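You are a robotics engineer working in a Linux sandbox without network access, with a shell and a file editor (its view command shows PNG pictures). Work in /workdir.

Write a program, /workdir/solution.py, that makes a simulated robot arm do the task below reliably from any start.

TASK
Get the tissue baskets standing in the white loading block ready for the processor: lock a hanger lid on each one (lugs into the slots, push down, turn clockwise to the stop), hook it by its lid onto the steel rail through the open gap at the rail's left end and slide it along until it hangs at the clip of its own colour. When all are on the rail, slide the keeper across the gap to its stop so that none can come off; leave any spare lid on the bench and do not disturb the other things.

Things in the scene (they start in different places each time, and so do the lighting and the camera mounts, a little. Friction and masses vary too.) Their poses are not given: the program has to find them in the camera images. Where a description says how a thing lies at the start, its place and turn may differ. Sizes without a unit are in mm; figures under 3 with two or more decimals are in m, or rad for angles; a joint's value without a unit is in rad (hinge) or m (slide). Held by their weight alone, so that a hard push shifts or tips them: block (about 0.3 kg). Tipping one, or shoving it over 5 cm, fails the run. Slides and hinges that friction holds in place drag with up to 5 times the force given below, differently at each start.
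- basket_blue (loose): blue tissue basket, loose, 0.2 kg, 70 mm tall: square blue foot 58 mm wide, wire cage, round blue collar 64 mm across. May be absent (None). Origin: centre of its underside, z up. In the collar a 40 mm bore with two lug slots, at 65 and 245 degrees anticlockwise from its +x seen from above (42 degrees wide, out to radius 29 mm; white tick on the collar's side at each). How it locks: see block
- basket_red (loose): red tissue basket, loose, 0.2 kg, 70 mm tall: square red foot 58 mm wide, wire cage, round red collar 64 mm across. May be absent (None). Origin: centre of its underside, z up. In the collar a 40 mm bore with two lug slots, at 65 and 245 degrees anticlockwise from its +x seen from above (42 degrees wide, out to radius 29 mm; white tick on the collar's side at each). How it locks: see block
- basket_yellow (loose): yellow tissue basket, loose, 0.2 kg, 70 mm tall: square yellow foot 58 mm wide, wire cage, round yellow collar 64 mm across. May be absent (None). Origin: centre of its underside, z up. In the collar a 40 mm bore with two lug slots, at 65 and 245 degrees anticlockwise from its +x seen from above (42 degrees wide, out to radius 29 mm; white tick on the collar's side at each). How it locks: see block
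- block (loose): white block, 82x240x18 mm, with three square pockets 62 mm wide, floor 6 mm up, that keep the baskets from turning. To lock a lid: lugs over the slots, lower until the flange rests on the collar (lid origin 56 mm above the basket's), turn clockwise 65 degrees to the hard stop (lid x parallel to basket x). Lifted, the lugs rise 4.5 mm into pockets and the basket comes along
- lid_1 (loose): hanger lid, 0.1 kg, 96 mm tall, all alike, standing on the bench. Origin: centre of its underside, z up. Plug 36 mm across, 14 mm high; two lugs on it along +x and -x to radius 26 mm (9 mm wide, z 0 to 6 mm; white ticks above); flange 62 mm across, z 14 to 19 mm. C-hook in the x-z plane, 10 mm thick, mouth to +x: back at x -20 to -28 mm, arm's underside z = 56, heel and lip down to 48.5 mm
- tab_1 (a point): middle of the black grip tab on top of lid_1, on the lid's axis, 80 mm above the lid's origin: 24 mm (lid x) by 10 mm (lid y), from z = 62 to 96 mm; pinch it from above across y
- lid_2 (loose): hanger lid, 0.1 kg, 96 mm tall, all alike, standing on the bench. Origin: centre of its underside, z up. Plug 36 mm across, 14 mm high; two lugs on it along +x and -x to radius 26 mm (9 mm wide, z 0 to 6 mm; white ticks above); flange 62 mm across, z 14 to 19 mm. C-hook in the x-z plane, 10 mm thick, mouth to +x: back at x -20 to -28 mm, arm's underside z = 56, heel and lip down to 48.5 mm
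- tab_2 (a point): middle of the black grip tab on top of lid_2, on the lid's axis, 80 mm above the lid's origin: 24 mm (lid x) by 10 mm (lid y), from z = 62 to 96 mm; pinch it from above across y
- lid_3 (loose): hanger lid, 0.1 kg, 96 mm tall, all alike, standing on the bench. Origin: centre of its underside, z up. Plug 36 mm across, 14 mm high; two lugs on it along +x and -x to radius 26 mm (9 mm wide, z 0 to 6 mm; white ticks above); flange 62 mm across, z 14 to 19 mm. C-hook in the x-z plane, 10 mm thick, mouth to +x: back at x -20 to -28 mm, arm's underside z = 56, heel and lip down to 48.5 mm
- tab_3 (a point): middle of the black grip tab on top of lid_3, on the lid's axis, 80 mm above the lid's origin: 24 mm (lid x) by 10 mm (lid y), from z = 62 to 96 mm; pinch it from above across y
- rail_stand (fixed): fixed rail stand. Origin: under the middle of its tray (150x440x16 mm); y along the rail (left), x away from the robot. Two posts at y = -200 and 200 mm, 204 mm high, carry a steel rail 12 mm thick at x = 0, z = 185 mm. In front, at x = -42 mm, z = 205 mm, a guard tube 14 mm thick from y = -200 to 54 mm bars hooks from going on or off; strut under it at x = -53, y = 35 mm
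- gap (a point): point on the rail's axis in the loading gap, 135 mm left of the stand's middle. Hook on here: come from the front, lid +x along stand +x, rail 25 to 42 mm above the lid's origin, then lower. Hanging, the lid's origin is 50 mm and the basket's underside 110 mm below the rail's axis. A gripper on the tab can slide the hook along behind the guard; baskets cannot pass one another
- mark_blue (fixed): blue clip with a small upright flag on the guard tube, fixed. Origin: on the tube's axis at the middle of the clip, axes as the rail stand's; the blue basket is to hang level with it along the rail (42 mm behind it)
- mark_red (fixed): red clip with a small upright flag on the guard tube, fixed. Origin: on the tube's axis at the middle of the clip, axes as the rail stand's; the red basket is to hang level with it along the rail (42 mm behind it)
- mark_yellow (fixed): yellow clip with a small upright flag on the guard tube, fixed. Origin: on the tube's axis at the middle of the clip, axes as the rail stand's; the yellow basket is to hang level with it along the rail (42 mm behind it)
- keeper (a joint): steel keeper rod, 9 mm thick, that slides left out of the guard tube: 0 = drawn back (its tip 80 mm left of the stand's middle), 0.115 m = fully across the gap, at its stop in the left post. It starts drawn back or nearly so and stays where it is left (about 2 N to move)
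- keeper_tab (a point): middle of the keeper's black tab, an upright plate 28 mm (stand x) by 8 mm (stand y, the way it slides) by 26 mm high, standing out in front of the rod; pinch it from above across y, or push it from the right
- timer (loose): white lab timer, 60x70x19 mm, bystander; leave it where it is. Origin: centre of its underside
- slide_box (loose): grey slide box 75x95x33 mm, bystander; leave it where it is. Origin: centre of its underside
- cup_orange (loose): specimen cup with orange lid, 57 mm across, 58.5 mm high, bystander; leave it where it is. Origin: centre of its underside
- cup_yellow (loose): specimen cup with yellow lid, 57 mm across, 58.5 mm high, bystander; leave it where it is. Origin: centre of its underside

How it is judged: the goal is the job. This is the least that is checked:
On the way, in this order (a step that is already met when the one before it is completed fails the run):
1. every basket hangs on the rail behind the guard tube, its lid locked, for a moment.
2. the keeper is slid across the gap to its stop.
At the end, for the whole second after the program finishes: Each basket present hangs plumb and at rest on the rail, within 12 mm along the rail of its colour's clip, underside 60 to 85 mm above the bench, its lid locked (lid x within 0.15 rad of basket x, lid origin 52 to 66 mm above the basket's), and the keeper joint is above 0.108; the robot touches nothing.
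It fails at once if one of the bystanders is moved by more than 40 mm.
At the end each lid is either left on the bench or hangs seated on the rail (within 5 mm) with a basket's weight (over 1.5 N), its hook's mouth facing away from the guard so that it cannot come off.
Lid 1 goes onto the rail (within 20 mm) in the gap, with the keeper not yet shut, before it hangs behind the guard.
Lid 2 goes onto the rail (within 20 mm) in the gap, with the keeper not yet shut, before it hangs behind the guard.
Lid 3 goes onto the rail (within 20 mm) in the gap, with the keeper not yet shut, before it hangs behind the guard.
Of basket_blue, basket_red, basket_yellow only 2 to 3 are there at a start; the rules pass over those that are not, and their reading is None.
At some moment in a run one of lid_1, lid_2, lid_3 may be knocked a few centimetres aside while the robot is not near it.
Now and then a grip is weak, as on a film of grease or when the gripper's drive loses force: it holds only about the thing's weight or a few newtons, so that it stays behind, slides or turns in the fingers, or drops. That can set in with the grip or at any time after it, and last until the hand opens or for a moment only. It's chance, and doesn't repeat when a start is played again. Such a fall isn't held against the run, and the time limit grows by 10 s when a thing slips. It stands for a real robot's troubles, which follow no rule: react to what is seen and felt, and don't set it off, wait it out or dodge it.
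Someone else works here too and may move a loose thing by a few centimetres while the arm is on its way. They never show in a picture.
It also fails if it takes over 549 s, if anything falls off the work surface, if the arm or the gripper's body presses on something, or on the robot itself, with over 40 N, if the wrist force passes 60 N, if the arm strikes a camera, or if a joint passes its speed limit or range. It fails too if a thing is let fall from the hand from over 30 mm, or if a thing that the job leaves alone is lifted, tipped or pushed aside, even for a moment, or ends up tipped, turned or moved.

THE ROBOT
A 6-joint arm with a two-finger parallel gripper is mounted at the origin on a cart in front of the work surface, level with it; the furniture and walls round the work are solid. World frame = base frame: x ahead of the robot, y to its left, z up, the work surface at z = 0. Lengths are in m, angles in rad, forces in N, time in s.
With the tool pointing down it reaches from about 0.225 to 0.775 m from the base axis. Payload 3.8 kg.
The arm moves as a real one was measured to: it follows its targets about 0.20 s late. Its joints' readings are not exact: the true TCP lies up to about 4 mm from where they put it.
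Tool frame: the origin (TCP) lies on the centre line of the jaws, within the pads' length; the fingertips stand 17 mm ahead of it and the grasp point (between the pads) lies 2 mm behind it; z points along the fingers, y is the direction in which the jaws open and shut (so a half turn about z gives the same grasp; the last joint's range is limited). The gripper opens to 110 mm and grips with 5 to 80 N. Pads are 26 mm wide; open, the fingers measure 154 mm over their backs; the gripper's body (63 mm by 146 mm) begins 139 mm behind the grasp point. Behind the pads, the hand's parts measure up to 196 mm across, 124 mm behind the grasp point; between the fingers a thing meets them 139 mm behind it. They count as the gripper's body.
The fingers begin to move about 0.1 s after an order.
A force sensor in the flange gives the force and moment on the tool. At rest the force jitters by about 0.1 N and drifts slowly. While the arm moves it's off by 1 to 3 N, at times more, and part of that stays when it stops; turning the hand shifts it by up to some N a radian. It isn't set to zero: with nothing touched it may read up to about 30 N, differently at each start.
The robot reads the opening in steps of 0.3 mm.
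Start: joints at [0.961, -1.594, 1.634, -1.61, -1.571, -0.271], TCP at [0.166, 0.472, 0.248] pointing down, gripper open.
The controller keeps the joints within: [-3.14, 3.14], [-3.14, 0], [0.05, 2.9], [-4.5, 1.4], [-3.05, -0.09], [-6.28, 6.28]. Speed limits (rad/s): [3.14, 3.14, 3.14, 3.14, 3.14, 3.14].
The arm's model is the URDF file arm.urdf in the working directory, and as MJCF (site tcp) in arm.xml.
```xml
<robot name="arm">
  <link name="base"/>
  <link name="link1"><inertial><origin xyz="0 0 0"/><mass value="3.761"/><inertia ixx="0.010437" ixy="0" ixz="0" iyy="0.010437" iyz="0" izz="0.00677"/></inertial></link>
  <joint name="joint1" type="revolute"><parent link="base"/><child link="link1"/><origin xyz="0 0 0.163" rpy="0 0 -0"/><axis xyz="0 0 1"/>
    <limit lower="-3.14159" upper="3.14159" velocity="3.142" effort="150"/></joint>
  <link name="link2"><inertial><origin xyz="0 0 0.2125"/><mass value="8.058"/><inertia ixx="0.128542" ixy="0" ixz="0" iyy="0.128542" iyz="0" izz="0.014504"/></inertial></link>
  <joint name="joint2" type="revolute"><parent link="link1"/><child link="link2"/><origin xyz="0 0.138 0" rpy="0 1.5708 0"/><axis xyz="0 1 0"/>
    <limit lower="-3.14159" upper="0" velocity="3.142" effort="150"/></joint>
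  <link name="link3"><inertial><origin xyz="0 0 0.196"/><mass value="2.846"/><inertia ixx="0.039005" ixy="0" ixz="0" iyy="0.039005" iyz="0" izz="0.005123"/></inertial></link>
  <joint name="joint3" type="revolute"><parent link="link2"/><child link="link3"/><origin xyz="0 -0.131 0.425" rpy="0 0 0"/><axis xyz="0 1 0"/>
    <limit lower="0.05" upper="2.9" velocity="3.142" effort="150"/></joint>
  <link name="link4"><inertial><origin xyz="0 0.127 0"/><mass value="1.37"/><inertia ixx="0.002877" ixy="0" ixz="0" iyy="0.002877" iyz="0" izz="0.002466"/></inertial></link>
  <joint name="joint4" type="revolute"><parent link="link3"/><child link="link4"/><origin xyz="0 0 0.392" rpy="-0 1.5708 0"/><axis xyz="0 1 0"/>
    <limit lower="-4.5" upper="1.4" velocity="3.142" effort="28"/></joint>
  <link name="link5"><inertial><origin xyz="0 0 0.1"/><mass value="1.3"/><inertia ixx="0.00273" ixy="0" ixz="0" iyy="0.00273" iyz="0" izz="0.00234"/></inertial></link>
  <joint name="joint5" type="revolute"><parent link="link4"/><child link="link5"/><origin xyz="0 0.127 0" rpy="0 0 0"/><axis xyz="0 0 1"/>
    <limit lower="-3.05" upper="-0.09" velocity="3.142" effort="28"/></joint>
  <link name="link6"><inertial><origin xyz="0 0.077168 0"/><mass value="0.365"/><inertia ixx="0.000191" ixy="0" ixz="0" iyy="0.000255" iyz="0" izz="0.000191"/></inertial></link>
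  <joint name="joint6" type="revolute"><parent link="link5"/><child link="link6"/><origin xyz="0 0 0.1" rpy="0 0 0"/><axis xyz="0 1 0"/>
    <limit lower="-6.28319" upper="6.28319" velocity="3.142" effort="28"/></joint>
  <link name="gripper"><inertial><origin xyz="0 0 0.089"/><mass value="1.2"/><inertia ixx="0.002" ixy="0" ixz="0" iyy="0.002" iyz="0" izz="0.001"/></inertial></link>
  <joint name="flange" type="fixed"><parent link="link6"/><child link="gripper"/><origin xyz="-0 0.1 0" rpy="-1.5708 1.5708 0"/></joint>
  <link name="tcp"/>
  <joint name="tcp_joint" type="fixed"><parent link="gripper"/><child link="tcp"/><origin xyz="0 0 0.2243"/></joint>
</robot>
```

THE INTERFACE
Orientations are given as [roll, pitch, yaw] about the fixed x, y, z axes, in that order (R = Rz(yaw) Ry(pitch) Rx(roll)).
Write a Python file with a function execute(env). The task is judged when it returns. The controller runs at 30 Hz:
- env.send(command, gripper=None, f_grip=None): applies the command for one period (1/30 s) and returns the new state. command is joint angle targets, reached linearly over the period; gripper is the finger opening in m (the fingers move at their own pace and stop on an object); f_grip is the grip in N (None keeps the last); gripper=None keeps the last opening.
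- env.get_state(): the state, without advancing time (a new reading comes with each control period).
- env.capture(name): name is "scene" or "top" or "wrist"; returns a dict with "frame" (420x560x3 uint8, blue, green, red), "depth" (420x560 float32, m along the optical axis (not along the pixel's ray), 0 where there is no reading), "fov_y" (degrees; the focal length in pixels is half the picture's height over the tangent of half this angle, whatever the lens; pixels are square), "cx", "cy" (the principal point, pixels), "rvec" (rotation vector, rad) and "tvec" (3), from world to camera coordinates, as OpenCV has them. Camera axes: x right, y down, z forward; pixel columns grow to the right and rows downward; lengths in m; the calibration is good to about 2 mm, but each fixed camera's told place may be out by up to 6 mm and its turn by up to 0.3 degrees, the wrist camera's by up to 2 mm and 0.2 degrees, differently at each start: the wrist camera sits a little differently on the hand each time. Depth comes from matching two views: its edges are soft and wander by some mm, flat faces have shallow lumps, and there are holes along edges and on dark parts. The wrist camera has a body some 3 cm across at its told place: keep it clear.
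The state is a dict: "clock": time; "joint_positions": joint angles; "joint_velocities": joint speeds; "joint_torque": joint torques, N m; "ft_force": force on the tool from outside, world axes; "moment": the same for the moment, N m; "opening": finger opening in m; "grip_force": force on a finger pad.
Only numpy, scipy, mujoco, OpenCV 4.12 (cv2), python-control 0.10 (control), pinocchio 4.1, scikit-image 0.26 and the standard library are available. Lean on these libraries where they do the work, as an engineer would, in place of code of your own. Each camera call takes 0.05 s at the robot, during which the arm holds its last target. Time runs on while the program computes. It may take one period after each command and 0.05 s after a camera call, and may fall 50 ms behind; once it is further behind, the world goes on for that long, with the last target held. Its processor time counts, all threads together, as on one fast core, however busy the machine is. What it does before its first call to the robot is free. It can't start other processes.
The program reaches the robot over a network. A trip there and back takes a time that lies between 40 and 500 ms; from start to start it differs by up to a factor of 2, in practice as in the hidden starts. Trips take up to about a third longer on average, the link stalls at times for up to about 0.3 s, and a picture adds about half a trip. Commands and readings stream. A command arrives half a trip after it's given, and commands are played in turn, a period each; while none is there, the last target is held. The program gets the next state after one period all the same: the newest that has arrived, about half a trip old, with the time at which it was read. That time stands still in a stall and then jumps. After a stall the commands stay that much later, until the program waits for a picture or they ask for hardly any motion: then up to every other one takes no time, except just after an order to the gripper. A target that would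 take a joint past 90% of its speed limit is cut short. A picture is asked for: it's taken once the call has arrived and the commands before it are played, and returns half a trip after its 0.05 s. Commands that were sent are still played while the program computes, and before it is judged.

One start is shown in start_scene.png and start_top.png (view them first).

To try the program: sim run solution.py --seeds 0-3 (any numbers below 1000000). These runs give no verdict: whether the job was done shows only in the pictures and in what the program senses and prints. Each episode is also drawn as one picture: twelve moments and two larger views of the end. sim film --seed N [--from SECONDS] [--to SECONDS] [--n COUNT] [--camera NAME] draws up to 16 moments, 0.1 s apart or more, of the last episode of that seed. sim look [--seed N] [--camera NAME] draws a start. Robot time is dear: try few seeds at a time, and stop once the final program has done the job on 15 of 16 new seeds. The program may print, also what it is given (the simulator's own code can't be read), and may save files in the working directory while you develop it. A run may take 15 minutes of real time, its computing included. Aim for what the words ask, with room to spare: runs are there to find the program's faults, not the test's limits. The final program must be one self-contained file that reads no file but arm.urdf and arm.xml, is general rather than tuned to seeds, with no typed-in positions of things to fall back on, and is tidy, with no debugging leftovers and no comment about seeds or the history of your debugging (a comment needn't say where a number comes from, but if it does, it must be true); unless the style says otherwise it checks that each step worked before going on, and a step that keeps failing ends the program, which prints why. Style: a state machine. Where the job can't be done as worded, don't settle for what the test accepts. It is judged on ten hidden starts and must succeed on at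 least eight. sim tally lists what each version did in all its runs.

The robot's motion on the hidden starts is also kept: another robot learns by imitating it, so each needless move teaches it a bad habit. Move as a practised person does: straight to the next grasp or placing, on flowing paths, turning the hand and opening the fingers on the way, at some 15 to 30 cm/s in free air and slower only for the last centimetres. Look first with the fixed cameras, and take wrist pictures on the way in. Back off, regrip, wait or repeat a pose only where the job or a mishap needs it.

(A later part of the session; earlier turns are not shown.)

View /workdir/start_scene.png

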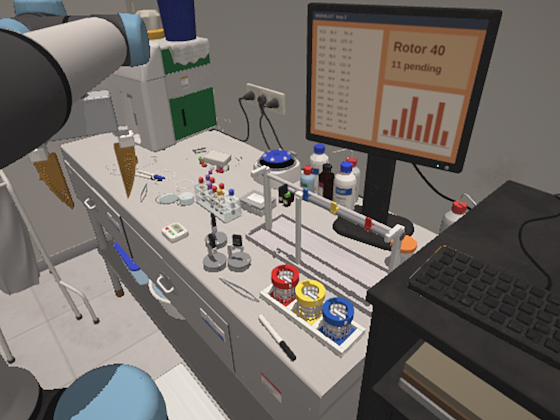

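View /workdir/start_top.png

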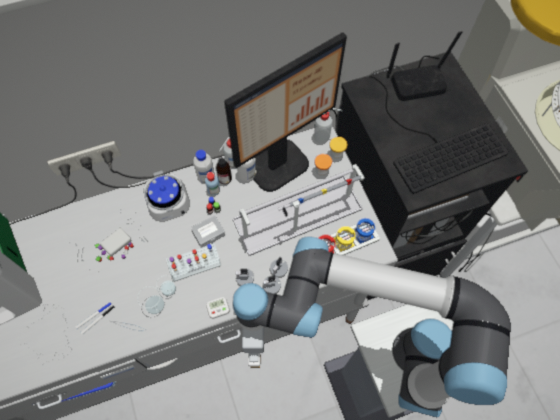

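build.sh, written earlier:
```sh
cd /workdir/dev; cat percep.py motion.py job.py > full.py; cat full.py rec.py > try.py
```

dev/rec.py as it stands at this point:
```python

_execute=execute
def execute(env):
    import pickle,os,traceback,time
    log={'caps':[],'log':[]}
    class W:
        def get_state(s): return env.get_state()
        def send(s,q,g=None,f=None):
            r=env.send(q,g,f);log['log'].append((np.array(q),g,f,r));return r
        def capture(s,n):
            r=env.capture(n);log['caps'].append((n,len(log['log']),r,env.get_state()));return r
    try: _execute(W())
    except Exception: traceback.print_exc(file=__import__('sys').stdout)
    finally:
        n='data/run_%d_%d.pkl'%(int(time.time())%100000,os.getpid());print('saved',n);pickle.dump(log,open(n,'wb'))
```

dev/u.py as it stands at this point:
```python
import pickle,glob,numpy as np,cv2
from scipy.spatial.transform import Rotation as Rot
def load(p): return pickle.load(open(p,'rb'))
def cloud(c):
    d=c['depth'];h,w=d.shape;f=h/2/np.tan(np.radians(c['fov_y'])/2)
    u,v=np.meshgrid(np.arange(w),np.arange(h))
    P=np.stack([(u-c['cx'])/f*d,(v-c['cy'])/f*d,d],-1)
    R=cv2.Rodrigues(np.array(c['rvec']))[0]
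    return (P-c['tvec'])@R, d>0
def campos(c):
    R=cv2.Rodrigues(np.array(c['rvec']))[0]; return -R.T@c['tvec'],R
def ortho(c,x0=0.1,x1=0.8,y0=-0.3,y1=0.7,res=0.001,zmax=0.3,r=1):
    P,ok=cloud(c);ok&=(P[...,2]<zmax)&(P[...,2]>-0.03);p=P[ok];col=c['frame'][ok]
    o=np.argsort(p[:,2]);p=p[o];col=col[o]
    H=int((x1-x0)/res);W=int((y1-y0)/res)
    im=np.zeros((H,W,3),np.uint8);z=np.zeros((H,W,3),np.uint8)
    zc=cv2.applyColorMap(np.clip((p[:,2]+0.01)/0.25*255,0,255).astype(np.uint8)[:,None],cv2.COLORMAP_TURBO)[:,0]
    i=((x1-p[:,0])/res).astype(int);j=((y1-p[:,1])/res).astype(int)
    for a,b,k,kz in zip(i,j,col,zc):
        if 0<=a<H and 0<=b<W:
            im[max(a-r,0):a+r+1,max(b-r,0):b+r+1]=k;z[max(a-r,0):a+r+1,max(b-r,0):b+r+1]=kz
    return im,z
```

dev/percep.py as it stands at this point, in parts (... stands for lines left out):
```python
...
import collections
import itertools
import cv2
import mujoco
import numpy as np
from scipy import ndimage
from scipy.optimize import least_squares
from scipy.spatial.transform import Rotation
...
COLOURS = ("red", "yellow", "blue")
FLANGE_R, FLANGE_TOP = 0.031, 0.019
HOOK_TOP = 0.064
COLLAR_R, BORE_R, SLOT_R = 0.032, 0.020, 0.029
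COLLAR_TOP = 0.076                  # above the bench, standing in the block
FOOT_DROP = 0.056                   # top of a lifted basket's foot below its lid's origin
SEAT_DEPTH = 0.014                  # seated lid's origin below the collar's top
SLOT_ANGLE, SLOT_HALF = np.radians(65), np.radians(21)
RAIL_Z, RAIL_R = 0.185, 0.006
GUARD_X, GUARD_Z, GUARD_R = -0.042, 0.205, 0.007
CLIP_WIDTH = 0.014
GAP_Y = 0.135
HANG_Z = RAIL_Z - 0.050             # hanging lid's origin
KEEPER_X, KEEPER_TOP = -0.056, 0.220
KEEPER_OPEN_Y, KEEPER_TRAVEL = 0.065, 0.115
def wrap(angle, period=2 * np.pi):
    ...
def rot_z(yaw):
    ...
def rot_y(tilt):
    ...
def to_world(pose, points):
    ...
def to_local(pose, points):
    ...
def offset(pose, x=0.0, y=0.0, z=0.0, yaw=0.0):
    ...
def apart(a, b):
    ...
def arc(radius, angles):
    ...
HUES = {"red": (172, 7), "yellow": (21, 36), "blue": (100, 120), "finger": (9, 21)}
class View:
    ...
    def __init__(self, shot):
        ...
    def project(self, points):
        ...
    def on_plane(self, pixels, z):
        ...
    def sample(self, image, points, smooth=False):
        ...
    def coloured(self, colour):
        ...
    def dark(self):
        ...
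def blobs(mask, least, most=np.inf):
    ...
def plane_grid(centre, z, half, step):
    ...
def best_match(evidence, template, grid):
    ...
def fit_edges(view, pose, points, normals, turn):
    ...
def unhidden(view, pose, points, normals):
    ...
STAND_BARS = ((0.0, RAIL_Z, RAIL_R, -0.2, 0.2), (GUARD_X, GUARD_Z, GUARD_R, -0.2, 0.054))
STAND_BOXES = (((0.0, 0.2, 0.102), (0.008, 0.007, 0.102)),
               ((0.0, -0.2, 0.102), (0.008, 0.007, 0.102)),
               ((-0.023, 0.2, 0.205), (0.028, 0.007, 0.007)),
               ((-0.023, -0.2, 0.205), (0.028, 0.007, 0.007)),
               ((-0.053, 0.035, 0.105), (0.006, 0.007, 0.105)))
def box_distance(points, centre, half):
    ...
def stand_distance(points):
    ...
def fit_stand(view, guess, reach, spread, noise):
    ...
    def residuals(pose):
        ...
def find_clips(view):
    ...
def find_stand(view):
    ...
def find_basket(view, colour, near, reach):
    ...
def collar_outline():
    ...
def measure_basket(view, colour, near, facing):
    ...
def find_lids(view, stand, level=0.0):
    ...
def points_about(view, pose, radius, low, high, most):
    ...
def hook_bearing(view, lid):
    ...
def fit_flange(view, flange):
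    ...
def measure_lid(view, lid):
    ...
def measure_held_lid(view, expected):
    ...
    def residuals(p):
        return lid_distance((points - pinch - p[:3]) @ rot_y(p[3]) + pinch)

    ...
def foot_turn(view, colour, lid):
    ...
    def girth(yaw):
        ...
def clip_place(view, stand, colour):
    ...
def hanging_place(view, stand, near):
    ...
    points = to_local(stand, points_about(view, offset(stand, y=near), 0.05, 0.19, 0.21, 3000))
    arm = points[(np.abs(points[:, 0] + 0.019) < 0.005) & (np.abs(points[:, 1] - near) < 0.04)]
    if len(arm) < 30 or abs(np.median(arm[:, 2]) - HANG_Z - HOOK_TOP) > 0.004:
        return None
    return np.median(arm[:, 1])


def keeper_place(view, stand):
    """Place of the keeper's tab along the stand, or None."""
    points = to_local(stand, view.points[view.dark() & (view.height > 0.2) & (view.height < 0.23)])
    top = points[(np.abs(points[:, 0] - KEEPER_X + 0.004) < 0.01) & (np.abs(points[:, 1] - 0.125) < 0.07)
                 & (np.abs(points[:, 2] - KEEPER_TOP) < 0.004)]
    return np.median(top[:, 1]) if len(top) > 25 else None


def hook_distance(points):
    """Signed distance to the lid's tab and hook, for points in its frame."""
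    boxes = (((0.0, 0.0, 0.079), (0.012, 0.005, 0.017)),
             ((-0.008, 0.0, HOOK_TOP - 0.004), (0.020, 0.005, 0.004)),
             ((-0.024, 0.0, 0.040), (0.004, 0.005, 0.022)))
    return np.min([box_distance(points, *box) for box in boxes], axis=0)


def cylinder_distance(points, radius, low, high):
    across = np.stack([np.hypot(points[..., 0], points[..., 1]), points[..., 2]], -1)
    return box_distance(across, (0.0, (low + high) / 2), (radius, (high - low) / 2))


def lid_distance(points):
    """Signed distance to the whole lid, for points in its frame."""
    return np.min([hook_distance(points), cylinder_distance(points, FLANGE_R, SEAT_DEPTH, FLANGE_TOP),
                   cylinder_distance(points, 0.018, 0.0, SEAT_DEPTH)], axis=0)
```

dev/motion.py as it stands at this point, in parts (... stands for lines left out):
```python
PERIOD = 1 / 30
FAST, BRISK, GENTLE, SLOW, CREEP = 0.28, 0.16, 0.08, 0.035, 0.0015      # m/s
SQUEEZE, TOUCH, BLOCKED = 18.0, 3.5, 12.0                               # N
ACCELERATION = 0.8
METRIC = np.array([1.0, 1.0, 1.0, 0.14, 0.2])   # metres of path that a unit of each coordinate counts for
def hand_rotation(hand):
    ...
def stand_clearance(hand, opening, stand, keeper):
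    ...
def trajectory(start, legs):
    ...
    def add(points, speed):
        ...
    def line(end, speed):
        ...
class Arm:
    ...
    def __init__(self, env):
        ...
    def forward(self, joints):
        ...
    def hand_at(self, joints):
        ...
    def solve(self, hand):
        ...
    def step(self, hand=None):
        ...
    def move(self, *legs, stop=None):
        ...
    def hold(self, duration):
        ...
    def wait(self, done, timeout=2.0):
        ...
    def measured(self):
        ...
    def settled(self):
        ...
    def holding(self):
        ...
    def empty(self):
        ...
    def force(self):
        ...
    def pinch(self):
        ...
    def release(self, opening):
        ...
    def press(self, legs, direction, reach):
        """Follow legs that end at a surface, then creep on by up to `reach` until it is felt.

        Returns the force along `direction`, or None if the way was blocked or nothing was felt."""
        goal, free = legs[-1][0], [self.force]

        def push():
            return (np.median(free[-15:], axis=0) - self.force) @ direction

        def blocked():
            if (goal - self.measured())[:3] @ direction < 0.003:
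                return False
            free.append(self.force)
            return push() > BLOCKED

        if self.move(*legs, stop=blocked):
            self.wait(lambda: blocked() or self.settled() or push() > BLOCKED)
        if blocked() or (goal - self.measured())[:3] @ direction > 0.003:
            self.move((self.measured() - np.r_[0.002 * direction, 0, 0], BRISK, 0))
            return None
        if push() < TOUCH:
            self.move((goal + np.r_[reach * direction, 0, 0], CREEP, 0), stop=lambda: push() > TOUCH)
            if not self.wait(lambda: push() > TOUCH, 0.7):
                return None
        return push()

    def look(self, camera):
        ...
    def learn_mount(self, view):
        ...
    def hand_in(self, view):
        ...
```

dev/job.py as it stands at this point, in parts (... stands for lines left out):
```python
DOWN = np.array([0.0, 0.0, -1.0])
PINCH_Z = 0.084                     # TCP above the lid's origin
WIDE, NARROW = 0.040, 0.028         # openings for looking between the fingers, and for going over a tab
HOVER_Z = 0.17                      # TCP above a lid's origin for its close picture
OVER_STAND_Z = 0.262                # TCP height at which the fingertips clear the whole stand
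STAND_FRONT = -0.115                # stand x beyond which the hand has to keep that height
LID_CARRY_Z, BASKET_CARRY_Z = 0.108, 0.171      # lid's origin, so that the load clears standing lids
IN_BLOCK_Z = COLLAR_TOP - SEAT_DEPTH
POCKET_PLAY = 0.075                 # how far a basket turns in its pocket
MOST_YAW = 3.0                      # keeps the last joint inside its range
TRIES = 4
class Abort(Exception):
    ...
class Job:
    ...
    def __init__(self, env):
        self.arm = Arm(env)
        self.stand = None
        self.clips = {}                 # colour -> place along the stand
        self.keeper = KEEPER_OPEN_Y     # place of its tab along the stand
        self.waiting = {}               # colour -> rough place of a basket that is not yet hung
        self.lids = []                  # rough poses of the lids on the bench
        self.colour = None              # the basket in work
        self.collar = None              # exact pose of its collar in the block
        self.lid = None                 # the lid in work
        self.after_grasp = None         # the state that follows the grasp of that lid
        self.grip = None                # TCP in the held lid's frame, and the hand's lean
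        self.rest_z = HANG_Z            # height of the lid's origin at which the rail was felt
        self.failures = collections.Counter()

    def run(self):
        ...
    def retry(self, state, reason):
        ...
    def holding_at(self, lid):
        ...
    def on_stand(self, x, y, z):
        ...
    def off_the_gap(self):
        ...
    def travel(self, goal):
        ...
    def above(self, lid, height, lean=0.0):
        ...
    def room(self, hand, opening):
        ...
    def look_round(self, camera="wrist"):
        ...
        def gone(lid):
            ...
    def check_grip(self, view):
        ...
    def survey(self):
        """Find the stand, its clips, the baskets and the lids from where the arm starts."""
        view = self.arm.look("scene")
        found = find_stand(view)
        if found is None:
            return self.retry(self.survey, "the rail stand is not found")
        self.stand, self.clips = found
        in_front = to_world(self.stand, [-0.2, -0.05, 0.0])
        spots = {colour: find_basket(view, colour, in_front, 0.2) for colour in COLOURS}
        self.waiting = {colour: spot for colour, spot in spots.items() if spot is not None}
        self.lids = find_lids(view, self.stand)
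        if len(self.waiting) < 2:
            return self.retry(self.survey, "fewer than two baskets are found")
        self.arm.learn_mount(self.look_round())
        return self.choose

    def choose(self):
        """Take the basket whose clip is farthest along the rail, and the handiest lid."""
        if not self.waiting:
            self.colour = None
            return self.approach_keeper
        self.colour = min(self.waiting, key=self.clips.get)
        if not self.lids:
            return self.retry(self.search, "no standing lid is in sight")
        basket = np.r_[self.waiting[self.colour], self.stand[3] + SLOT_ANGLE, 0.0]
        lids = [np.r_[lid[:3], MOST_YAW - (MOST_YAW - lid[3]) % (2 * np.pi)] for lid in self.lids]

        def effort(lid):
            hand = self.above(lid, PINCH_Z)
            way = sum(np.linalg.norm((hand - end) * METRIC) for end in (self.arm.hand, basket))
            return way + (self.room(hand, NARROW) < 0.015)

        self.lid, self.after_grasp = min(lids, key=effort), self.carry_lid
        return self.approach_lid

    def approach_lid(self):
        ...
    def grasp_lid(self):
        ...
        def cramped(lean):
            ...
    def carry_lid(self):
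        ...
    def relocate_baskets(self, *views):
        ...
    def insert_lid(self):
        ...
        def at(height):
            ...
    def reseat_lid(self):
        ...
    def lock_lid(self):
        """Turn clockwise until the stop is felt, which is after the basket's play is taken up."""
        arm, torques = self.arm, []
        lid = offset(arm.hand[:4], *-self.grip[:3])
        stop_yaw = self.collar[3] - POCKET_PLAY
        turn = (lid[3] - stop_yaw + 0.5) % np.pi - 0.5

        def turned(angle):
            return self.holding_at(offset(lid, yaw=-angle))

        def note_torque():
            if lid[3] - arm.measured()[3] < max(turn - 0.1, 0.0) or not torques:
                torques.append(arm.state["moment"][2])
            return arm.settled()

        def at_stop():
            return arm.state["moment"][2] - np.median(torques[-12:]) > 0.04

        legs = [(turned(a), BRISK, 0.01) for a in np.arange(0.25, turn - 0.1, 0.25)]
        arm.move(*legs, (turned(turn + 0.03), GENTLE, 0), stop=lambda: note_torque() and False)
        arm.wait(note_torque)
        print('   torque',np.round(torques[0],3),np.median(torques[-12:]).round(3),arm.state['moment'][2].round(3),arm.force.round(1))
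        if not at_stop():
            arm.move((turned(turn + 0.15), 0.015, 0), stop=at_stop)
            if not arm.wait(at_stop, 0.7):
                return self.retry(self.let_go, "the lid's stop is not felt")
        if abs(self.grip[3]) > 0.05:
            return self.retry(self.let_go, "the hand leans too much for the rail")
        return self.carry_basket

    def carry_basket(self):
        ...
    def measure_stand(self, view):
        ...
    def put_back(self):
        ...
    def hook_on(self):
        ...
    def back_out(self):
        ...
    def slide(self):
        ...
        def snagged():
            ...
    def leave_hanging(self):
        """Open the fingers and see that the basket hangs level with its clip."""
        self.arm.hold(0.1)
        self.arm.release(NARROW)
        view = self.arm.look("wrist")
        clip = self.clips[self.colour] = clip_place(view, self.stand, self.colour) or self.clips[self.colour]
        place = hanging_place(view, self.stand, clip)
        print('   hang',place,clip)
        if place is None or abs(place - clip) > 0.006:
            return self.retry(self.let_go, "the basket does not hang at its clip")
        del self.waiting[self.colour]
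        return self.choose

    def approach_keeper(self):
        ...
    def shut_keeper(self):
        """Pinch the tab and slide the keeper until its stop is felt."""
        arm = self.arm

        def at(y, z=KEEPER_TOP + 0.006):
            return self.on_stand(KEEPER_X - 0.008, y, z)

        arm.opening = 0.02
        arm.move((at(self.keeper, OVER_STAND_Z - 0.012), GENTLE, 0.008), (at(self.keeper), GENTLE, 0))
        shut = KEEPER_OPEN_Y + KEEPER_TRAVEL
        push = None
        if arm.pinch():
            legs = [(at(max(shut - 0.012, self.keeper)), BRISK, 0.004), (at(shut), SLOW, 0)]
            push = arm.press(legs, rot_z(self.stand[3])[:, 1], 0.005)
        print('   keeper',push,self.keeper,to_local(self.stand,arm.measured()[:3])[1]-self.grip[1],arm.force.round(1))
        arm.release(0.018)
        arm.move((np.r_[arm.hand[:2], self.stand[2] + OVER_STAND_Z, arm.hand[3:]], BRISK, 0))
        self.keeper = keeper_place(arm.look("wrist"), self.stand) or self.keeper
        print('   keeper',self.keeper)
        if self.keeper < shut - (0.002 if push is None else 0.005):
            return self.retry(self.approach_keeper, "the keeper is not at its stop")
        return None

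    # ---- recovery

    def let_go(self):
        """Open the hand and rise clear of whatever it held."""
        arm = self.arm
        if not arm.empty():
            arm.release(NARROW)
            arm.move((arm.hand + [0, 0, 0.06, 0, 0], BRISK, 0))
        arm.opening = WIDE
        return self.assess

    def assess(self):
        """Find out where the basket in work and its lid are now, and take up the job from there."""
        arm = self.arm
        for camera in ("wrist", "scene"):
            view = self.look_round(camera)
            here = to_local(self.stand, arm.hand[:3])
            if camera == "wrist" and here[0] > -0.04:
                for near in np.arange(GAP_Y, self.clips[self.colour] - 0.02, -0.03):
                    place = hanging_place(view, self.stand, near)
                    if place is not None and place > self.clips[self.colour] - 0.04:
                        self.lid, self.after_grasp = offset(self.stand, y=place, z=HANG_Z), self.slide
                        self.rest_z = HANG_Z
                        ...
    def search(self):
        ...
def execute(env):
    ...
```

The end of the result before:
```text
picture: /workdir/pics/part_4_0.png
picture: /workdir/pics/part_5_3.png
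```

```bash
cd /workdir/dev; cat > watch.py <<'E'

def execute(env):
    j=Job(env);j.run()
    for i in range(30):
        j.arm.look('scene');j.arm.look('wrist');j.arm.hold(0.1*(i%3))
E
cat full.py watch.py rec.py > try2.py; cd ..; sim run dev/try2.py --seeds 1 | grep -v '^       '
```

```text
seed 1: stopped at 101.32 s: the program stopped with an error, or used up its computing time (101.32 s, 0.23 s of it while the program computed)
  peaks (forces smoothed over 0.04 s; joint_speed as a share of its limit): {'wrist_N': 9.93, 'joint_speed': 0.63}; upsets: ['lid_2 knocked at 64.1 s']
  printed:
    Traceback (most recent call last):
      File "/workdir/dev/try2.py", line 1192, in execute
    OSError: [Errno 27] File too large
    saved data/run_22389_1883.pkl
seed 1 drawn, picture: /workdir/pics/film_21_1.png
1 run
```

```bash
cd /workdir/dev; ls -la ../data | tail -4; rm ../data/run_22389_1883.pkl; python - <<'E'
s=open('rec.py').read()
s=s.replace("log['caps'].append((n,len(log['log']),r,env.get_state()))","log['caps'].append((n,len(log['log']),r,env.get_state()))")
s=s.replace("pickle.dump(log,open(n,'wb'))","log['caps']=[(a,b,dict(c,depth=np.round(c['depth']*2e4).clip(0,65535).astype(np.uint16)),e) for a,b,c,e in log['caps'][-50:]];pickle.dump(log,open(n,'wb'))")
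open('rec.py','w').write(s)
s=open('u.py').read()
s=s.replace("def load(p): return pickle.load(open(p,'rb'))","""def load(p):
    d=pickle.load(open(p,'rb'))
    for c in d.get('caps',[]):
        if isinstance(c,tuple) and c[2]['depth'].dtype==np.uint16: c[2]['depth']=(c[2]['depth']/2e4).astype(np.float32)
    return d""")
open('u.py','w').write(s)
s=open('percep.py').read()
a=s.index("def cylinder_distance")
s=s[:a]+'''def cylinder_distance(points, radius, low, high):
    across = np.stack([np.hypot(points[..., 0], points[..., 1]), points[..., 2]], -1)
    return box_distance(across, (0.0, (low + high) / 2), (radius, (high - low) / 2))


def lid_top_distance(points):
    """Signed distance to the lid as seen from above: its flange and hook, filled in downwards."""
    return np.minimum(box_distance(points, (-0.008, 0.0, 0.0), (0.020, 0.005, HOOK_TOP)),
                      cylinder_distance(points, FLANGE_R, -0.05, FLANGE_TOP))
'''
s=s.replace("return lid_distance((points","return lid_top_distance((points")
open('percep.py','w').write(s)
E
sed -i "s/j.arm.look('wrist');//; s/range(30)/range(40)/" watch.py; sh build.sh; cat full.py watch.py rec.py > try2.py; cd ..; sim run dev/try2.py --seeds 1 
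```

```text
-rw-r--r-- 1 agent agent  4940673 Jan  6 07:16 start_5_1027.pkl
-rw-r--r-- 1 agent agent 26504111 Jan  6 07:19 surv_0_1127.pkl
-rw-r--r-- 1 agent agent 26504111 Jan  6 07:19 surv_1_1125.pkl
-rw-r--r-- 1 agent agent 26504111 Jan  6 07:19 surv_2_1130.pkl
seed 1: ran (92.84 s, 0.35 s of it while the program computed)
  peaks (forces smoothed over 0.04 s; joint_speed as a share of its limit): {'wrist_N': 10.25, 'joint_speed': 0.63}; upsets: ['lid_2 knocked at 64.3 s']
  printed:
       grip [-0.0016  0.0024  0.0845  0.    ] collar [0.457  0.1678 0.079  0.1369]
       torque 0.059 0.075 0.138 [-0.5 -1.3  4.4]
       grip [-0.0011  0.0016  0.0846  0.    ] foot 0.030000000000000693
       rail 3.7 0.1352
       hang -0.15063276113162022 -0.15127811663004698
       grip [-0.0012  0.0024  0.0843  0.    ] collar [0.467  0.0939 0.0791 0.1327]
       torque 0.053 0.07 0.175 [-1.  -1.   4.3]
       grip [-0.0007  0.0016  0.0844  0.    ] foot -0.009999999999999343
       rail 3.5 0.1353
       hang -0.06948871746466692 -0.07032753628925964
       grip [-0.0002  0.0019  0.084   0.    ] collar [0.4764 0.0194 0.0789 0.1299]
       torque 0.053 0.09 0.187 [-1.7  0.2  7.3]
       grip [-0.0005  0.0017  0.0842  0.    ] foot 0.030000000000000693
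       rail 4.3 0.1353
       hang 0.019033902322018858 0.021426007389758608
       keeper 3.6373257334965827 0.06585664446685478 0.17931831861972225 [-1.2 -4.5  4.1]
       keeper 0.17896129127821844
    saved data/run_22891_1926.pkl
seed 1 drawn, picture: /workdir/pics/film_22_1.png
1 run
```

```bash
cd /workdir/dev; cat > t5.py <<'E'
from u import load,glob
from percep import *
np.set_printoptions(precision=2,suppress=True,linewidth=170)
d=load('../data/run_22891_1926.pkl');st,cl=find_stand(View(load('../data/start_1_996.pkl')['scene']))
ims=[]
for n,k,c,s in d['caps'][-40:]:
    v=View(c);out=[]
    for col in COLOURS:
        r,cc=np.nonzero(v.coloured(col));p=to_local(st,v.points[r,cc])
        box=to_world(st,np.array(list(itertools.product((-.045,.045),(cl[col]-.05,cl[col]+.05),(.06,.15)))))
        m=np.zeros(v.depth.shape,np.uint8);cv2.fillConvexPoly(m,cv2.convexHull(v.project(box)[0].astype(np.int32)),1)
        r,cc=np.nonzero(v.coloured(col)&(m>0));out+=[cc.mean(),r.mean(),len(r)]
    print(round(s['clock'],2),np.array(out))
    ims.append(c)
a=cv2.resize(ims[-1]['frame'][160:320,250:420],None,fx=6,fy=6,interpolation=cv2.INTER_CUBIC)
hm=cv2.applyColorMap(np.clip(np.nan_to_num(v.height)/0.25*255,0,255).astype(np.uint8),cv2.COLORMAP_TURBO)*np.isfinite(v.depth)[...,None]
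cv2.imwrite('../pics/w.png',np.hstack([a,cv2.resize(hm[160:320,250:420],None,fx=6,fy=6,interpolation=0)]))
E
python t5.py
```

View /workdir/pics/w.png

```text
65.25 [322.1  227.86 325.   352.88 241.76 414.   381.59 254.01 414.  ]
65.84 [321.48 227.73 328.   352.9  241.81 413.   381.61 254.03 413.  ]
66.48 [322.53 227.78 337.   352.85 241.75 414.   381.64 254.   412.  ]
67.26 [323.91 227.33 326.   352.83 241.67 413.   381.64 254.05 414.  ]
67.76 [323.64 227.28 316.   352.88 241.72 413.   381.59 254.01 414.  ]
68.46 [323.7  227.22 325.   352.85 241.77 413.   381.59 254.01 414.  ]
69.22 [321.89 227.53 317.   352.89 241.75 414.   381.61 253.95 413.  ]
69.76 [321.92 227.58 322.   352.85 241.77 413.   381.61 253.95 413.  ]
70.43 [322.05 227.68 328.   352.86 241.73 414.   381.58 253.99 414.  ]
71.21 [323.18 227.59 340.   352.88 241.67 416.   381.64 254.01 414.  ]
71.8 [322.95 227.61 334.   352.86 241.82 412.   381.61 254.02 415.  ]
72.47 [322.63 227.53 329.   352.83 241.83 412.   381.59 254.01 414.  ]
73.26 [322.56 227.59 335.   352.87 241.73 413.   381.64 254.01 414.  ]
73.83 [322.67 227.49 330.   352.88 241.76 414.   381.59 254.01 414.  ]
74.47 [322.72 227.42 327.   352.9  241.81 413.   381.62 254.05 415.  ]
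75.25 [322.77 227.52 332.   352.85 241.75 414.   381.59 254.01 414.  ]
75.81 [322.77 227.52 332.   352.83 241.83 412.   381.64 254.   412.  ]
76.46 [322.71 227.41 333.   352.9  241.79 414.   381.63 254.06 412.  ]
77.23 [322.75 227.45 333.   352.86 241.8  413.   381.59 254.01 414.  ]
77.78 [322.75 227.55 331.   352.89 241.73 415.   381.64 254.07 412.  ]
78.46 [322.75 227.55 331.   352.88 241.76 414.   381.59 254.01 414.  ]
79.22 [322.77 227.52 332.   352.84 241.68 415.   381.59 254.   414.  ]
79.74 [322.73 227.48 332.   352.86 241.82 412.   381.6  254.01 414.  ]
80.42 [322.77 227.52 330.   352.85 241.77 413.   381.62 254.05 415.  ]
81.21 [322.77 227.52 330.   352.88 241.79 412.   381.62 254.04 413.  ]
81.78 [322.77 227.42 332.   352.9  241.7  415.   381.6  254.06 415.  ]
82.46 [322.79 227.49 331.   352.92 241.74 415.   381.56 254.03 413.  ]
83.22 [322.75 227.55 331.   352.88 241.69 415.   381.64 254.07 412.  ]
83.89 [322.77 227.52 330.   352.86 241.64 415.   381.66 254.03 411.  ]
84.56 [322.75 227.55 331.   352.86 241.8  413.   381.64 254.01 414.  ]
85.31 [322.71 227.58 332.   352.88 241.69 415.   381.62 254.05 413.  ]
85.85 [322.73 227.48 332.   352.86 241.8  413.   381.59 254.01 414.  ]
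86.54 [322.77 227.52 332.   352.85 241.75 414.   381.64 254.01 414.  ]
87.3 [322.77 227.52 332.   352.85 241.75 414.   381.61 254.03 413.  ]
87.86 [322.77 227.52 332.   352.88 241.76 414.   381.59 254.01 414.  ]
88.51 [322.75 227.54 333.   352.88 241.74 415.   381.59 254.   414.  ]
89.28 [322.77 227.52 332.   352.86 241.75 413.   381.61 254.03 413.  ]
89.86 [322.73 227.48 332.   352.86 241.83 412.   381.62 254.05 413.  ]
90.51 [322.74 227.54 332.   352.84 241.7  415.   381.61 254.02 413.  ]
91.25 [322.75 227.55 331.   352.88 241.76 414.   381.59 253.99 414.  ]
```

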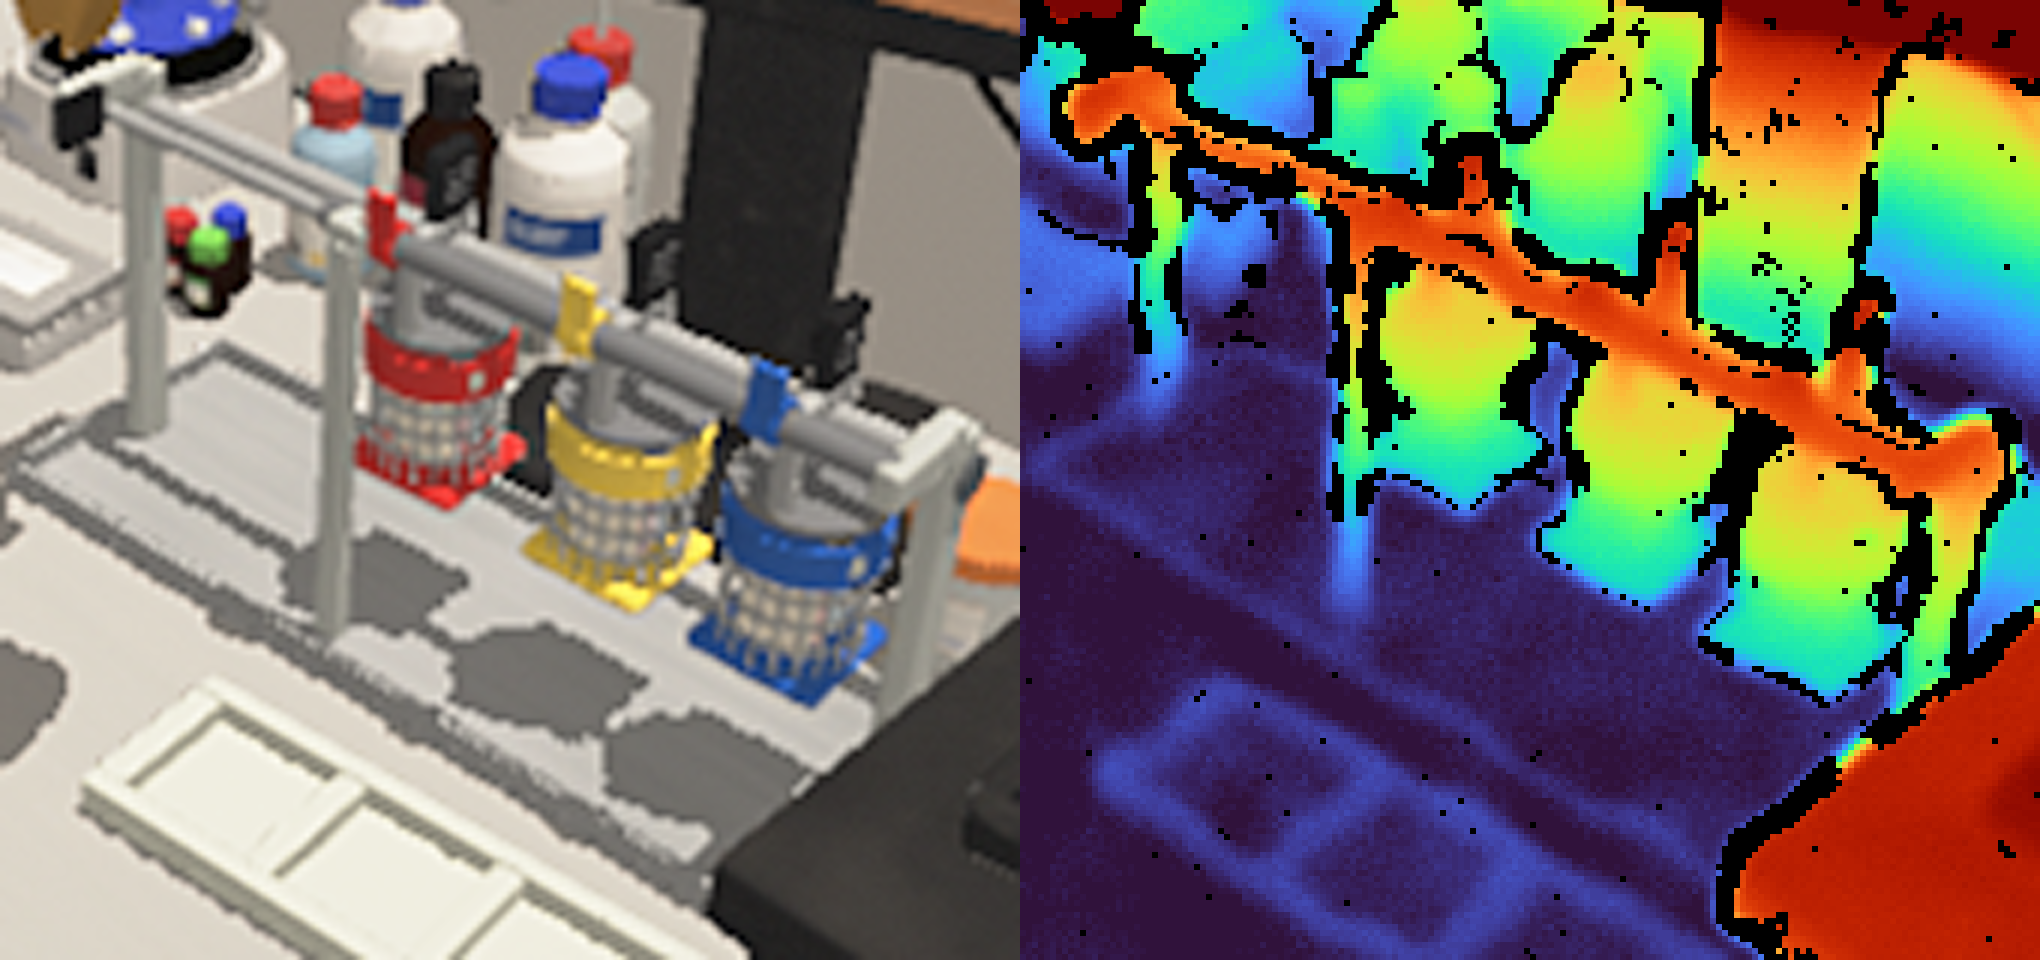

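```bash
cd /workdir/dev; python - <<'E'
s=open('percep.py').read()
s=s.replace('''def keeper_place(''','''def basket_window(view, stand, near, low, high):
    """Mask of the pixels that can show a basket hanging near a place, between two heights."""
    corners = itertools.product((-0.035, 0.035), (near - 0.06, near + 0.06), (low, high))
    outline = cv2.convexHull(view.project(to_world(stand, list(corners)))[0].astype(np.int32))
    return cv2.fillConvexPoly(np.zeros(view.depth.shape, np.uint8), outline, 1) > 0


def collar_place(view, stand, colour, near):
    """Place along the stand of a hanging basket, from its collar's outline in a fixed camera."""
    mask = view.coloured(colour) & basket_window(view, stand, near, 0.125, 0.145)
    collar = max(blobs(mask & ~(np.abs(view.height - HANG_Z) > 0.03), 60),
                 key=lambda blob: len(blob[0]), default=None)
    if collar is None:
        return None
    eye = to_local(stand, view.eye)
    rays = to_local(stand, view.on_plane(np.c_[collar[1], collar[0]], stand[2] + HANG_Z)) - eye
    bearing = np.mean(np.percentile(np.arctan2(rays[:, 1], rays[:, 0]), [0.5, 99.5]))
    return eye[1] - eye[0] * np.tan(bearing)


def has_moved(before, after, stand, near):
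    """Whether the wire cage of a hanging basket has shifted between two fixed-camera pictures."""
    change = cv2.absdiff(before.frame, after.frame).max(axis=2)
    return np.mean(change[basket_window(after, stand, near, 0.075, 0.125)] > 0.12 * after.light) > 0.01


def keeper_place(''')
open('percep.py','w').write(s)

s=open('motion.py').read()
s=s.replace('''            self.wait(lambda: blocked() or self.settled() or push() > BLOCKED)
        if blocked() or (goal - self.measured())[:3] @ direction > 0.003:
''','''            self.wait(lambda: blocked() or self.settled() or push() > 2 * BLOCKED)
        if (goal - self.measured())[:3] @ direction > 0.003:
''').replace('''                return None
        return push()
''','''                return None
        if push() > 1.3 * BLOCKED:
            self.move((self.measured() + np.r_[0.0003 * direction, 0, 0], SLOW, 0))
        return push()
''')
open('motion.py','w').write(s)

s=open('job.py').read()
s=s.replace('''        self.stand, self.clips = found
''','''        self.stand, self.clips = self.surveyed = found
        self.clips = dict(self.clips)
''').replace('''        self.waiting = {}  ''','''        self.surveyed = None            # the stand and clips as the scene camera sees them
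        self.hung = []
        self.waiting = {}  ''')
s=s.replace('''        del self.waiting[self.colour]
        return self.choose
''','''        self.waiting.pop(self.colour, None)
        self.hung.add(self.colour)
        return self.choose

    def approach_hanging(self):
        """Go above a basket that hangs off its clip, to take it by its tab again."""
        self.arm.opening = WIDE
        self.arm.move(*self.travel(self.above(self.lid, OVER_STAND_Z - HANG_Z)))
        return self.assess
''').replace("self.hung = []","self.hung = set()")
s=s.replace('''            return self.approach_keeper
''','''            shut = self.keeper > KEEPER_OPEN_Y + KEEPER_TRAVEL - 0.005
            return self.inspect if shut else self.approach_keeper
''',1)
s=s.replace('''the keeper is not at its stop")
        return None
''','''the keeper is not at its stop")
        return self.inspect

    def inspect(self):
        """Stand clear until every basket is seen at rest, and see that each is still at its clip."""
        arm, (stand, clips) = self.arm, self.surveyed
        if arm.hand[2] < self.stand[2] + OVER_STAND_Z - 0.005:
            arm.move(*self.travel(np.r_[offset(self.stand, -0.06, GAP_Y, OVER_STAND_Z), 0.0]))
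        views, still = [arm.look("scene")], 0
        while still < 2:
            if len(views) > 60:
                raise Abort("a basket keeps swinging")
            arm.hold(0.15 * (len(views) % 2))       # uneven, so as not to keep time with a swing
            views.append(arm.look("scene"))
            moved = any(has_moved(*views[-2:], stand, clips[colour]) for colour in self.hung)
            still = 0 if moved else still + 1
        for self.colour in sorted(self.hung, key=clips.get):
            place = collar_place(views[-1], stand, self.colour, clips[self.colour])
            error = 0.0 if place is None else place - clips[self.colour]
            print('   inspect',len(views),self.colour,place and round(error,4))
            if place is None or abs(error) > 0.008:
                self.lid = offset(self.stand, y=self.clips[self.colour] + error, z=HANG_Z)
                return self.retry(self.approach_hanging, "a basket has left its clip")
        print("Done: every basket hangs at its clip and the keeper is shut.")
        return None
''')
s=s.replace('''        if abs(self.grip[3]) > 0.05:
            return self.retry(self.let_go, "the hand leans too much for the rail")''','''        if abs(self.grip[3]) > 0.05 or self.grip[2] > PINCH_Z + 0.014:
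            return self.retry(self.let_go, "the tab needs a better grip for the rail")''')
s=s.replace('''            return arm.settled()

        def at_stop''','''            return arm.settled() or abs(arm.measured()[3] - arm.hand[3]) < 0.01

        def at_stop''')
open('job.py','w').write(s)
E
cat > t6.py <<'E'
from u import load,glob
from percep import *
d=load('../data/run_22891_1926.pkl');st,cl=find_stand(View(load('../data/start_1_996.pkl')['scene']))
p=None
for n,k,c,s in d['caps'][-40:-15]:
    v=View(c)
    if p: print(round(s['clock'],1),[round(float(collar_place(v,st,c,cl[c])-cl[c]),4) for c in COLOURS],[round(float(np.mean(cv2.absdiff(p.frame,v.frame).max(2)[basket_window(v,st,cl[c],.075,.125)]>.12*v.light)),3) for c in COLOURS])
    p=v
E
python t6.py; sh build.sh
```

```text
65.8 [0.0066, 0.0022, -0.0002] [0.14, 0.042, 0.0]
66.5 [0.0044, 0.0022, 0.0002] [0.217, 0.055, 0.0]
67.3 [0.0015, 0.0022, 0.0002] [0.22, 0.058, 0.0]
67.8 [0.002, 0.0022, 0.0002] [0.042, 0.02, 0.0]
68.5 [0.0017, 0.0023, -0.0] [0.091, 0.027, 0.0]
69.2 [0.0064, 0.0022, 0.0002] [0.219, 0.044, 0.0]
69.8 [0.0063, 0.0038, 0.0001] [0.014, 0.004, 0.0]
70.4 [0.0065, 0.0032, 0.0002] [0.075, 0.015, 0.0]
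71.2 [0.0034, 0.0049, 0.0002] [0.162, 0.035, 0.0]
71.8 [0.0034, 0.0022, 0.0002] [0.019, 0.005, 0.0]
72.5 [0.0035, 0.0022, 0.0002] [0.064, 0.015, 0.0]
73.3 [0.0036, 0.0022, 0.0002] [0.084, 0.017, 0.0]
73.8 [0.0036, 0.0016, 0.0002] [0.017, 0.007, 0.0]
74.5 [0.0035, 0.0026, 0.0004] [0.036, 0.011, 0.0]
75.2 [0.0035, 0.0022, -0.0001] [0.006, 0.003, 0.0]
75.8 [0.0035, 0.0024, 0.0002] [0.0, 0.0, 0.0]
76.5 [0.0035, 0.0024, 0.0002] [0.0, 0.0, 0.0]
77.2 [0.0035, 0.0022, -0.0005] [0.0, 0.0, 0.0]
77.8 [0.0044, 0.0022, 0.0002] [0.0, 0.0, 0.0]
78.5 [0.0035, 0.0022, 0.0002] [0.0, 0.0, 0.0]
79.2 [0.0035, 0.0022, 0.0002] [0.0, 0.0, 0.0]
79.7 [0.0035, 0.0022, 0.0002] [0.0, 0.0, 0.0]
80.4 [0.0035, 0.0023, 0.0002] [0.0, 0.0, 0.0]
81.2 [0.0035, 0.0024, -0.0] [0.0, 0.0, 0.0]
```

```bash
cd /workdir; rm data/run_2[01]*; sim run dev/try.py --seeds 4-11 | sed -E 's/(\.[0-9]{4})[0-9]+(e-16)?/\1\2/g' | grep -v drawn
```

```text
seed 4: ran (37.35 s, 0.32 s of it while the program computed)
  peaks (forces smoothed over 0.04 s; joint_speed as a share of its limit): {'wrist_N': 23.46, 'joint_speed': 0.65}
  printed:
       grip [0.0021 0.0005 0.0839 0.0437] collar [0.4293 0.1406 0.0762 0.0246]
       torque -0.046 0.025 0.143 [-3.   1.6  7.6]
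       grip [-0.0016  0.0003  0.0849 -0.0057] foot 6.6613e-16
       rail 3.5 0.1352
       hang -0.1519 -0.1505
    25.1 s: the lid is no longer where it was
    29.9 s: the lid is no longer where it was
    32.5 s: the lid is no longer where it was
    35.7 s: the lid is no longer where it was
    Stopped: the lid is no longer where it was (4 times)
    saved data/run_23200_2017.pkl
seed 5: ran (48.46 s, 0.57 s of it while the program computed)
  peaks (forces smoothed over 0.04 s; joint_speed as a share of its limit): {'wrist_N': 17.7, 'joint_speed': 0.65}
  printed:
       grip [-0.0005  0.0001  0.0847  0.    ] collar [0.4393 0.1728 0.0779 0.0182]
       torque 0.424 0.31 0.287 [ 0.5 -7.6  4.4]
       grip [-0.0006  0.0002  0.0847  0.    ] foot 6.6613e-16
    20.9 s: the hook does not find the rail
       grip [-0.0009  0.0002  0.0846  0.    ] foot 0.0500
    29.6 s: the hook does not find the rail
       grip [ 0.0003 -0.      0.0846  0.    ] foot 0.0400
    38.1 s: the hook does not find the rail
       grip [0.     0.0002 0.0846 0.    ] foot 6.6613e-16
    46.8 s: the hook does not find the rail
    Stopped: the hook does not find the rail (4 times)
    saved data/run_23234_2019.pkl
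seed 6: ran (52.86 s, 0.41 s of it while the program computed)
  peaks (forces smoothed over 0.04 s; joint_speed as a share of its limit): {'wrist_N': 14.52, 'joint_speed': 0.61}; upsets: ['lid_1 knocked at 23.0 s']
  printed:
       grip [ 0.0004 -0.0005  0.0849  0.    ] collar [ 0.4427  0.1386  0.0799 -0.1424]
       torque -0.192 -0.239 -0.189 [-8.1  4.8  7.9]
       grip [-0.0005  0.      0.085   0.    ] foot 6.6613e-16
       rail 3.5 0.135
       hang -0.0711 -0.0712
       grip [-0.     -0.      0.0847  0.    ] collar [ 0.4535  0.2129  0.08   -0.1456]
       torque -0.183 -0.25 -0.223 [-8.1  4.1  8.6]
       grip [-0.0004 -0.0001  0.0849  0.    ] foot 6.6613e-16
       rail 4.1 0.1352
       hang 0.0214 0.0226
       keeper 3.6271 0.0838 0.1800 [-9.7 -3.8  8.4]
       keeper 0.1796
       inspect 3 blue 0.0051
       inspect 3 yellow -0.0019
    Done: every basket hangs at its clip and the keeper is shut.
    saved data/run_23281_2021.pkl
seed 7: ran (17.26 s, 0.17 s of it while the program computed)
  peaks (forces smoothed over 0.04 s; joint_speed as a share of its limit): {'wrist_N': 1.07, 'joint_speed': 0.63}
  printed:
    4.6 s: the lid is no longer where it was
    9.4 s: the lid is no longer where it was
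    12.7 s: the lid is no longer where it was
    15.7 s: the lid is no longer where it was
    Stopped: the lid is no longer where it was (4 times)
    saved data/run_23121_2025.pkl
seed 8: ran (48.85 s, 0.21 s of it while the program computed)
  peaks (forces smoothed over 0.04 s; joint_speed as a share of its limit): {'wrist_N': 13.59, 'joint_speed': 0.55}; upsets: ['lid_1 was moved 16 mm at 3.4 s', 'lid_3 knocked at 17.2 s']
  printed:
       grip [-0.      0.001   0.0846  0.    ] collar [ 0.4474  0.0816  0.0778 -0.061 ]
       torque -0.068 -0.058 0.012 [ 5.4  0.6 12.4]
       grip [-0.      0.001   0.0848  0.    ] foot 6.6613e-16
       rail 4.1 0.1355
       hang -0.1512 -0.1507
       grip [0.0002 0.001  0.0841 0.    ] collar [ 0.4518  0.1568  0.0781 -0.0614]
       torque -0.084 -0.067 -0.036 [ 6.6  0.5 10.7]
       grip [-0.0004  0.0011  0.0842  0.    ] foot -0.0299
       rail 5.1 0.1354
       hang 0.0152 0.0154
       keeper 4.1576 0.0703 0.1785 [ 3.6 -5.8 11.1]
       keeper 0.1781
       inspect 3 yellow -0.0004
       inspect 3 red -0.0007
    Done: every basket hangs at its clip and the keeper is shut.
    saved data/run_23425_2053.pkl
seed 9: ran (74.12 s, 0.46 s of it while the program computed)
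  peaks (forces smoothed over 0.04 s; joint_speed as a share of its limit): {'wrist_N': 16.61, 'joint_speed': 0.66}; upsets: ['lid_1 was moved 22 mm at 3.9 s', 'lid_3 knocked at 43.5 s']
  printed:
       grip [-0.0003 -0.0003  0.0845  0.    ] collar [ 0.4505  0.1374  0.0797 -0.1527]
       torque -0.033 0.076 0.107 [-4.4  1.5  0.4]
       grip [-0.0007  0.0001  0.0847  0.    ] foot 0.0900
       rail 4.5 0.1355
       hang -0.1465 -0.1449
       grip [-0.0003  0.0001  0.0845  0.    ] collar [ 0.4389  0.063   0.0798 -0.158 ]
       torque -0.039 0.081 0.11 [-4.8  0.6  1.5]
       grip [-0.0007 -0.0001  0.0846  0.    ] foot 6.6613e-16
       rail 4.1 0.1355
       hang -0.0654 -0.0662
       grip [-0.0005 -0.0002  0.0847  0.    ] collar [ 0.4271 -0.0113  0.0795 -0.1548]
       torque -0.023 0.086 0.108 [-4.5  1.7  0.9]
       grip [-0.0007 -0.0001  0.085   0.    ] foot 0.0400
       rail 4.1 0.1354
       hang 0.0200 0.0221
       keeper 3.5959 0.0745 0.1792 [ -8.8 -10.2   4.3]
       keeper 0.1783
       inspect 3 blue -0.0007
       inspect 3 red 0.0018
       inspect 3 yellow 0.0005
    Done: every basket hangs at its clip and the keeper is shut.
    saved data/run_23644_2061.pkl
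seed 10: ran (81.83 s, 0.3 s of it while the program computed)
  peaks (forces smoothed over 0.04 s; joint_speed as a share of its limit): {'wrist_N': 12.0, 'joint_speed': 0.58}; upsets: ['lid_2 knocked at 30.9 s']
  printed:
       grip [-0.0002  0.002   0.084   0.    ] collar [ 0.4318  0.1427  0.0764 -0.0072]
    13.8 s: the lid does not seat on the collar
       torque 0.254 0.014 0.027 [ 2.2  7.  12. ]
       grip [0.0002 0.0021 0.0841 0.    ] foot -0.0599
       rail 3.6 0.1351
       hang -0.1569 -0.1557
       grip [0.0003 0.002  0.0892 0.    ] collar [ 0.4299 -0.0075  0.0766 -0.0173]
       torque 0.268 0.035 0.014 [ 1.   4.9 12.5]
    43.6 s: the lid's stop is not felt
       torque -0.108 -0.103 -0.103 [ 1.9  8.3 11.3]
       grip [-0.0007  0.0019  0.084   0.    ] foot -0.0299
       rail 3.6 0.1352
       hang -0.0591 -0.0588
       keeper None 0.0744 0.1536 [ 5.2 18.1  7.9]
       keeper 0.0939
    64.1 s: the keeper is not at its stop
       keeper None 0.0947 0.1587 [ 5.9 17.4  8.1]
       keeper 0.0989
    69.5 s: the keeper is not at its stop
       keeper None 0.0994 0.1647 [ 4.2 17.   5.9]
       keeper 0.1061
    75.0 s: the keeper is not at its stop
       keeper None 0.1057 0.1658 [ 6.1 17.   6.7]
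       keeper 0.1107
    80.3 s: the keeper is not at its stop
    Stopped: the keeper is not at its stop (4 times)
    saved data/run_23656_2069.pkl
seed 11: ran (73.72 s, 0.33 s of it while the program computed)
  peaks (forces smoothed over 0.04 s; joint_speed as a share of its limit): {'wrist_N': 18.45, 'joint_speed': 0.65}; upsets: ['lid_3 knocked at 26.9 s']
  printed:
       grip [ 0.0004 -0.0006  0.0848  0.    ] collar [ 0.4332 -0.0119  0.0779  0.1688]
       torque 0.032 0.104 0.156 [-3.1  3.8  3. ]
       grip [-0.     -0.0003  0.0849  0.    ] foot 6.6613e-16
       rail 6.3 0.1358
       hang -0.1473 -0.1475
       grip [-0.0005 -0.0002  0.0845  0.    ] collar [0.4201 0.0621 0.0778 0.1727]
       torque 0.029 0.115 0.189 [-3.6  4.2  6. ]
       grip [-0.0011 -0.0003  0.0849  0.    ] foot 0.0400
       rail 6.1 0.1357
       hang -0.0671 -0.0685
       grip [-0.0004 -0.0001  0.0848  0.    ] collar [0.4081 0.1367 0.0776 0.1711]
       torque 0.044 0.125 0.195 [-2.8  3.2  6.6]
       grip [-0.0009 -0.0003  0.0849  0.    ] foot 0.0200
       rail 5.7 0.1356
       hang 0.0166 0.0157
       keeper 3.7829 0.0753 0.1794 [-6.7 -7.   7.4]
       keeper 0.1790
       inspect 3 yellow 0.0004
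       inspect 3 red 0.0018
       inspect 3 blue 0.0
    Done: every basket hangs at its clip and the keeper is shut.
    saved data/run_23693_2079.pkl
8 run
```

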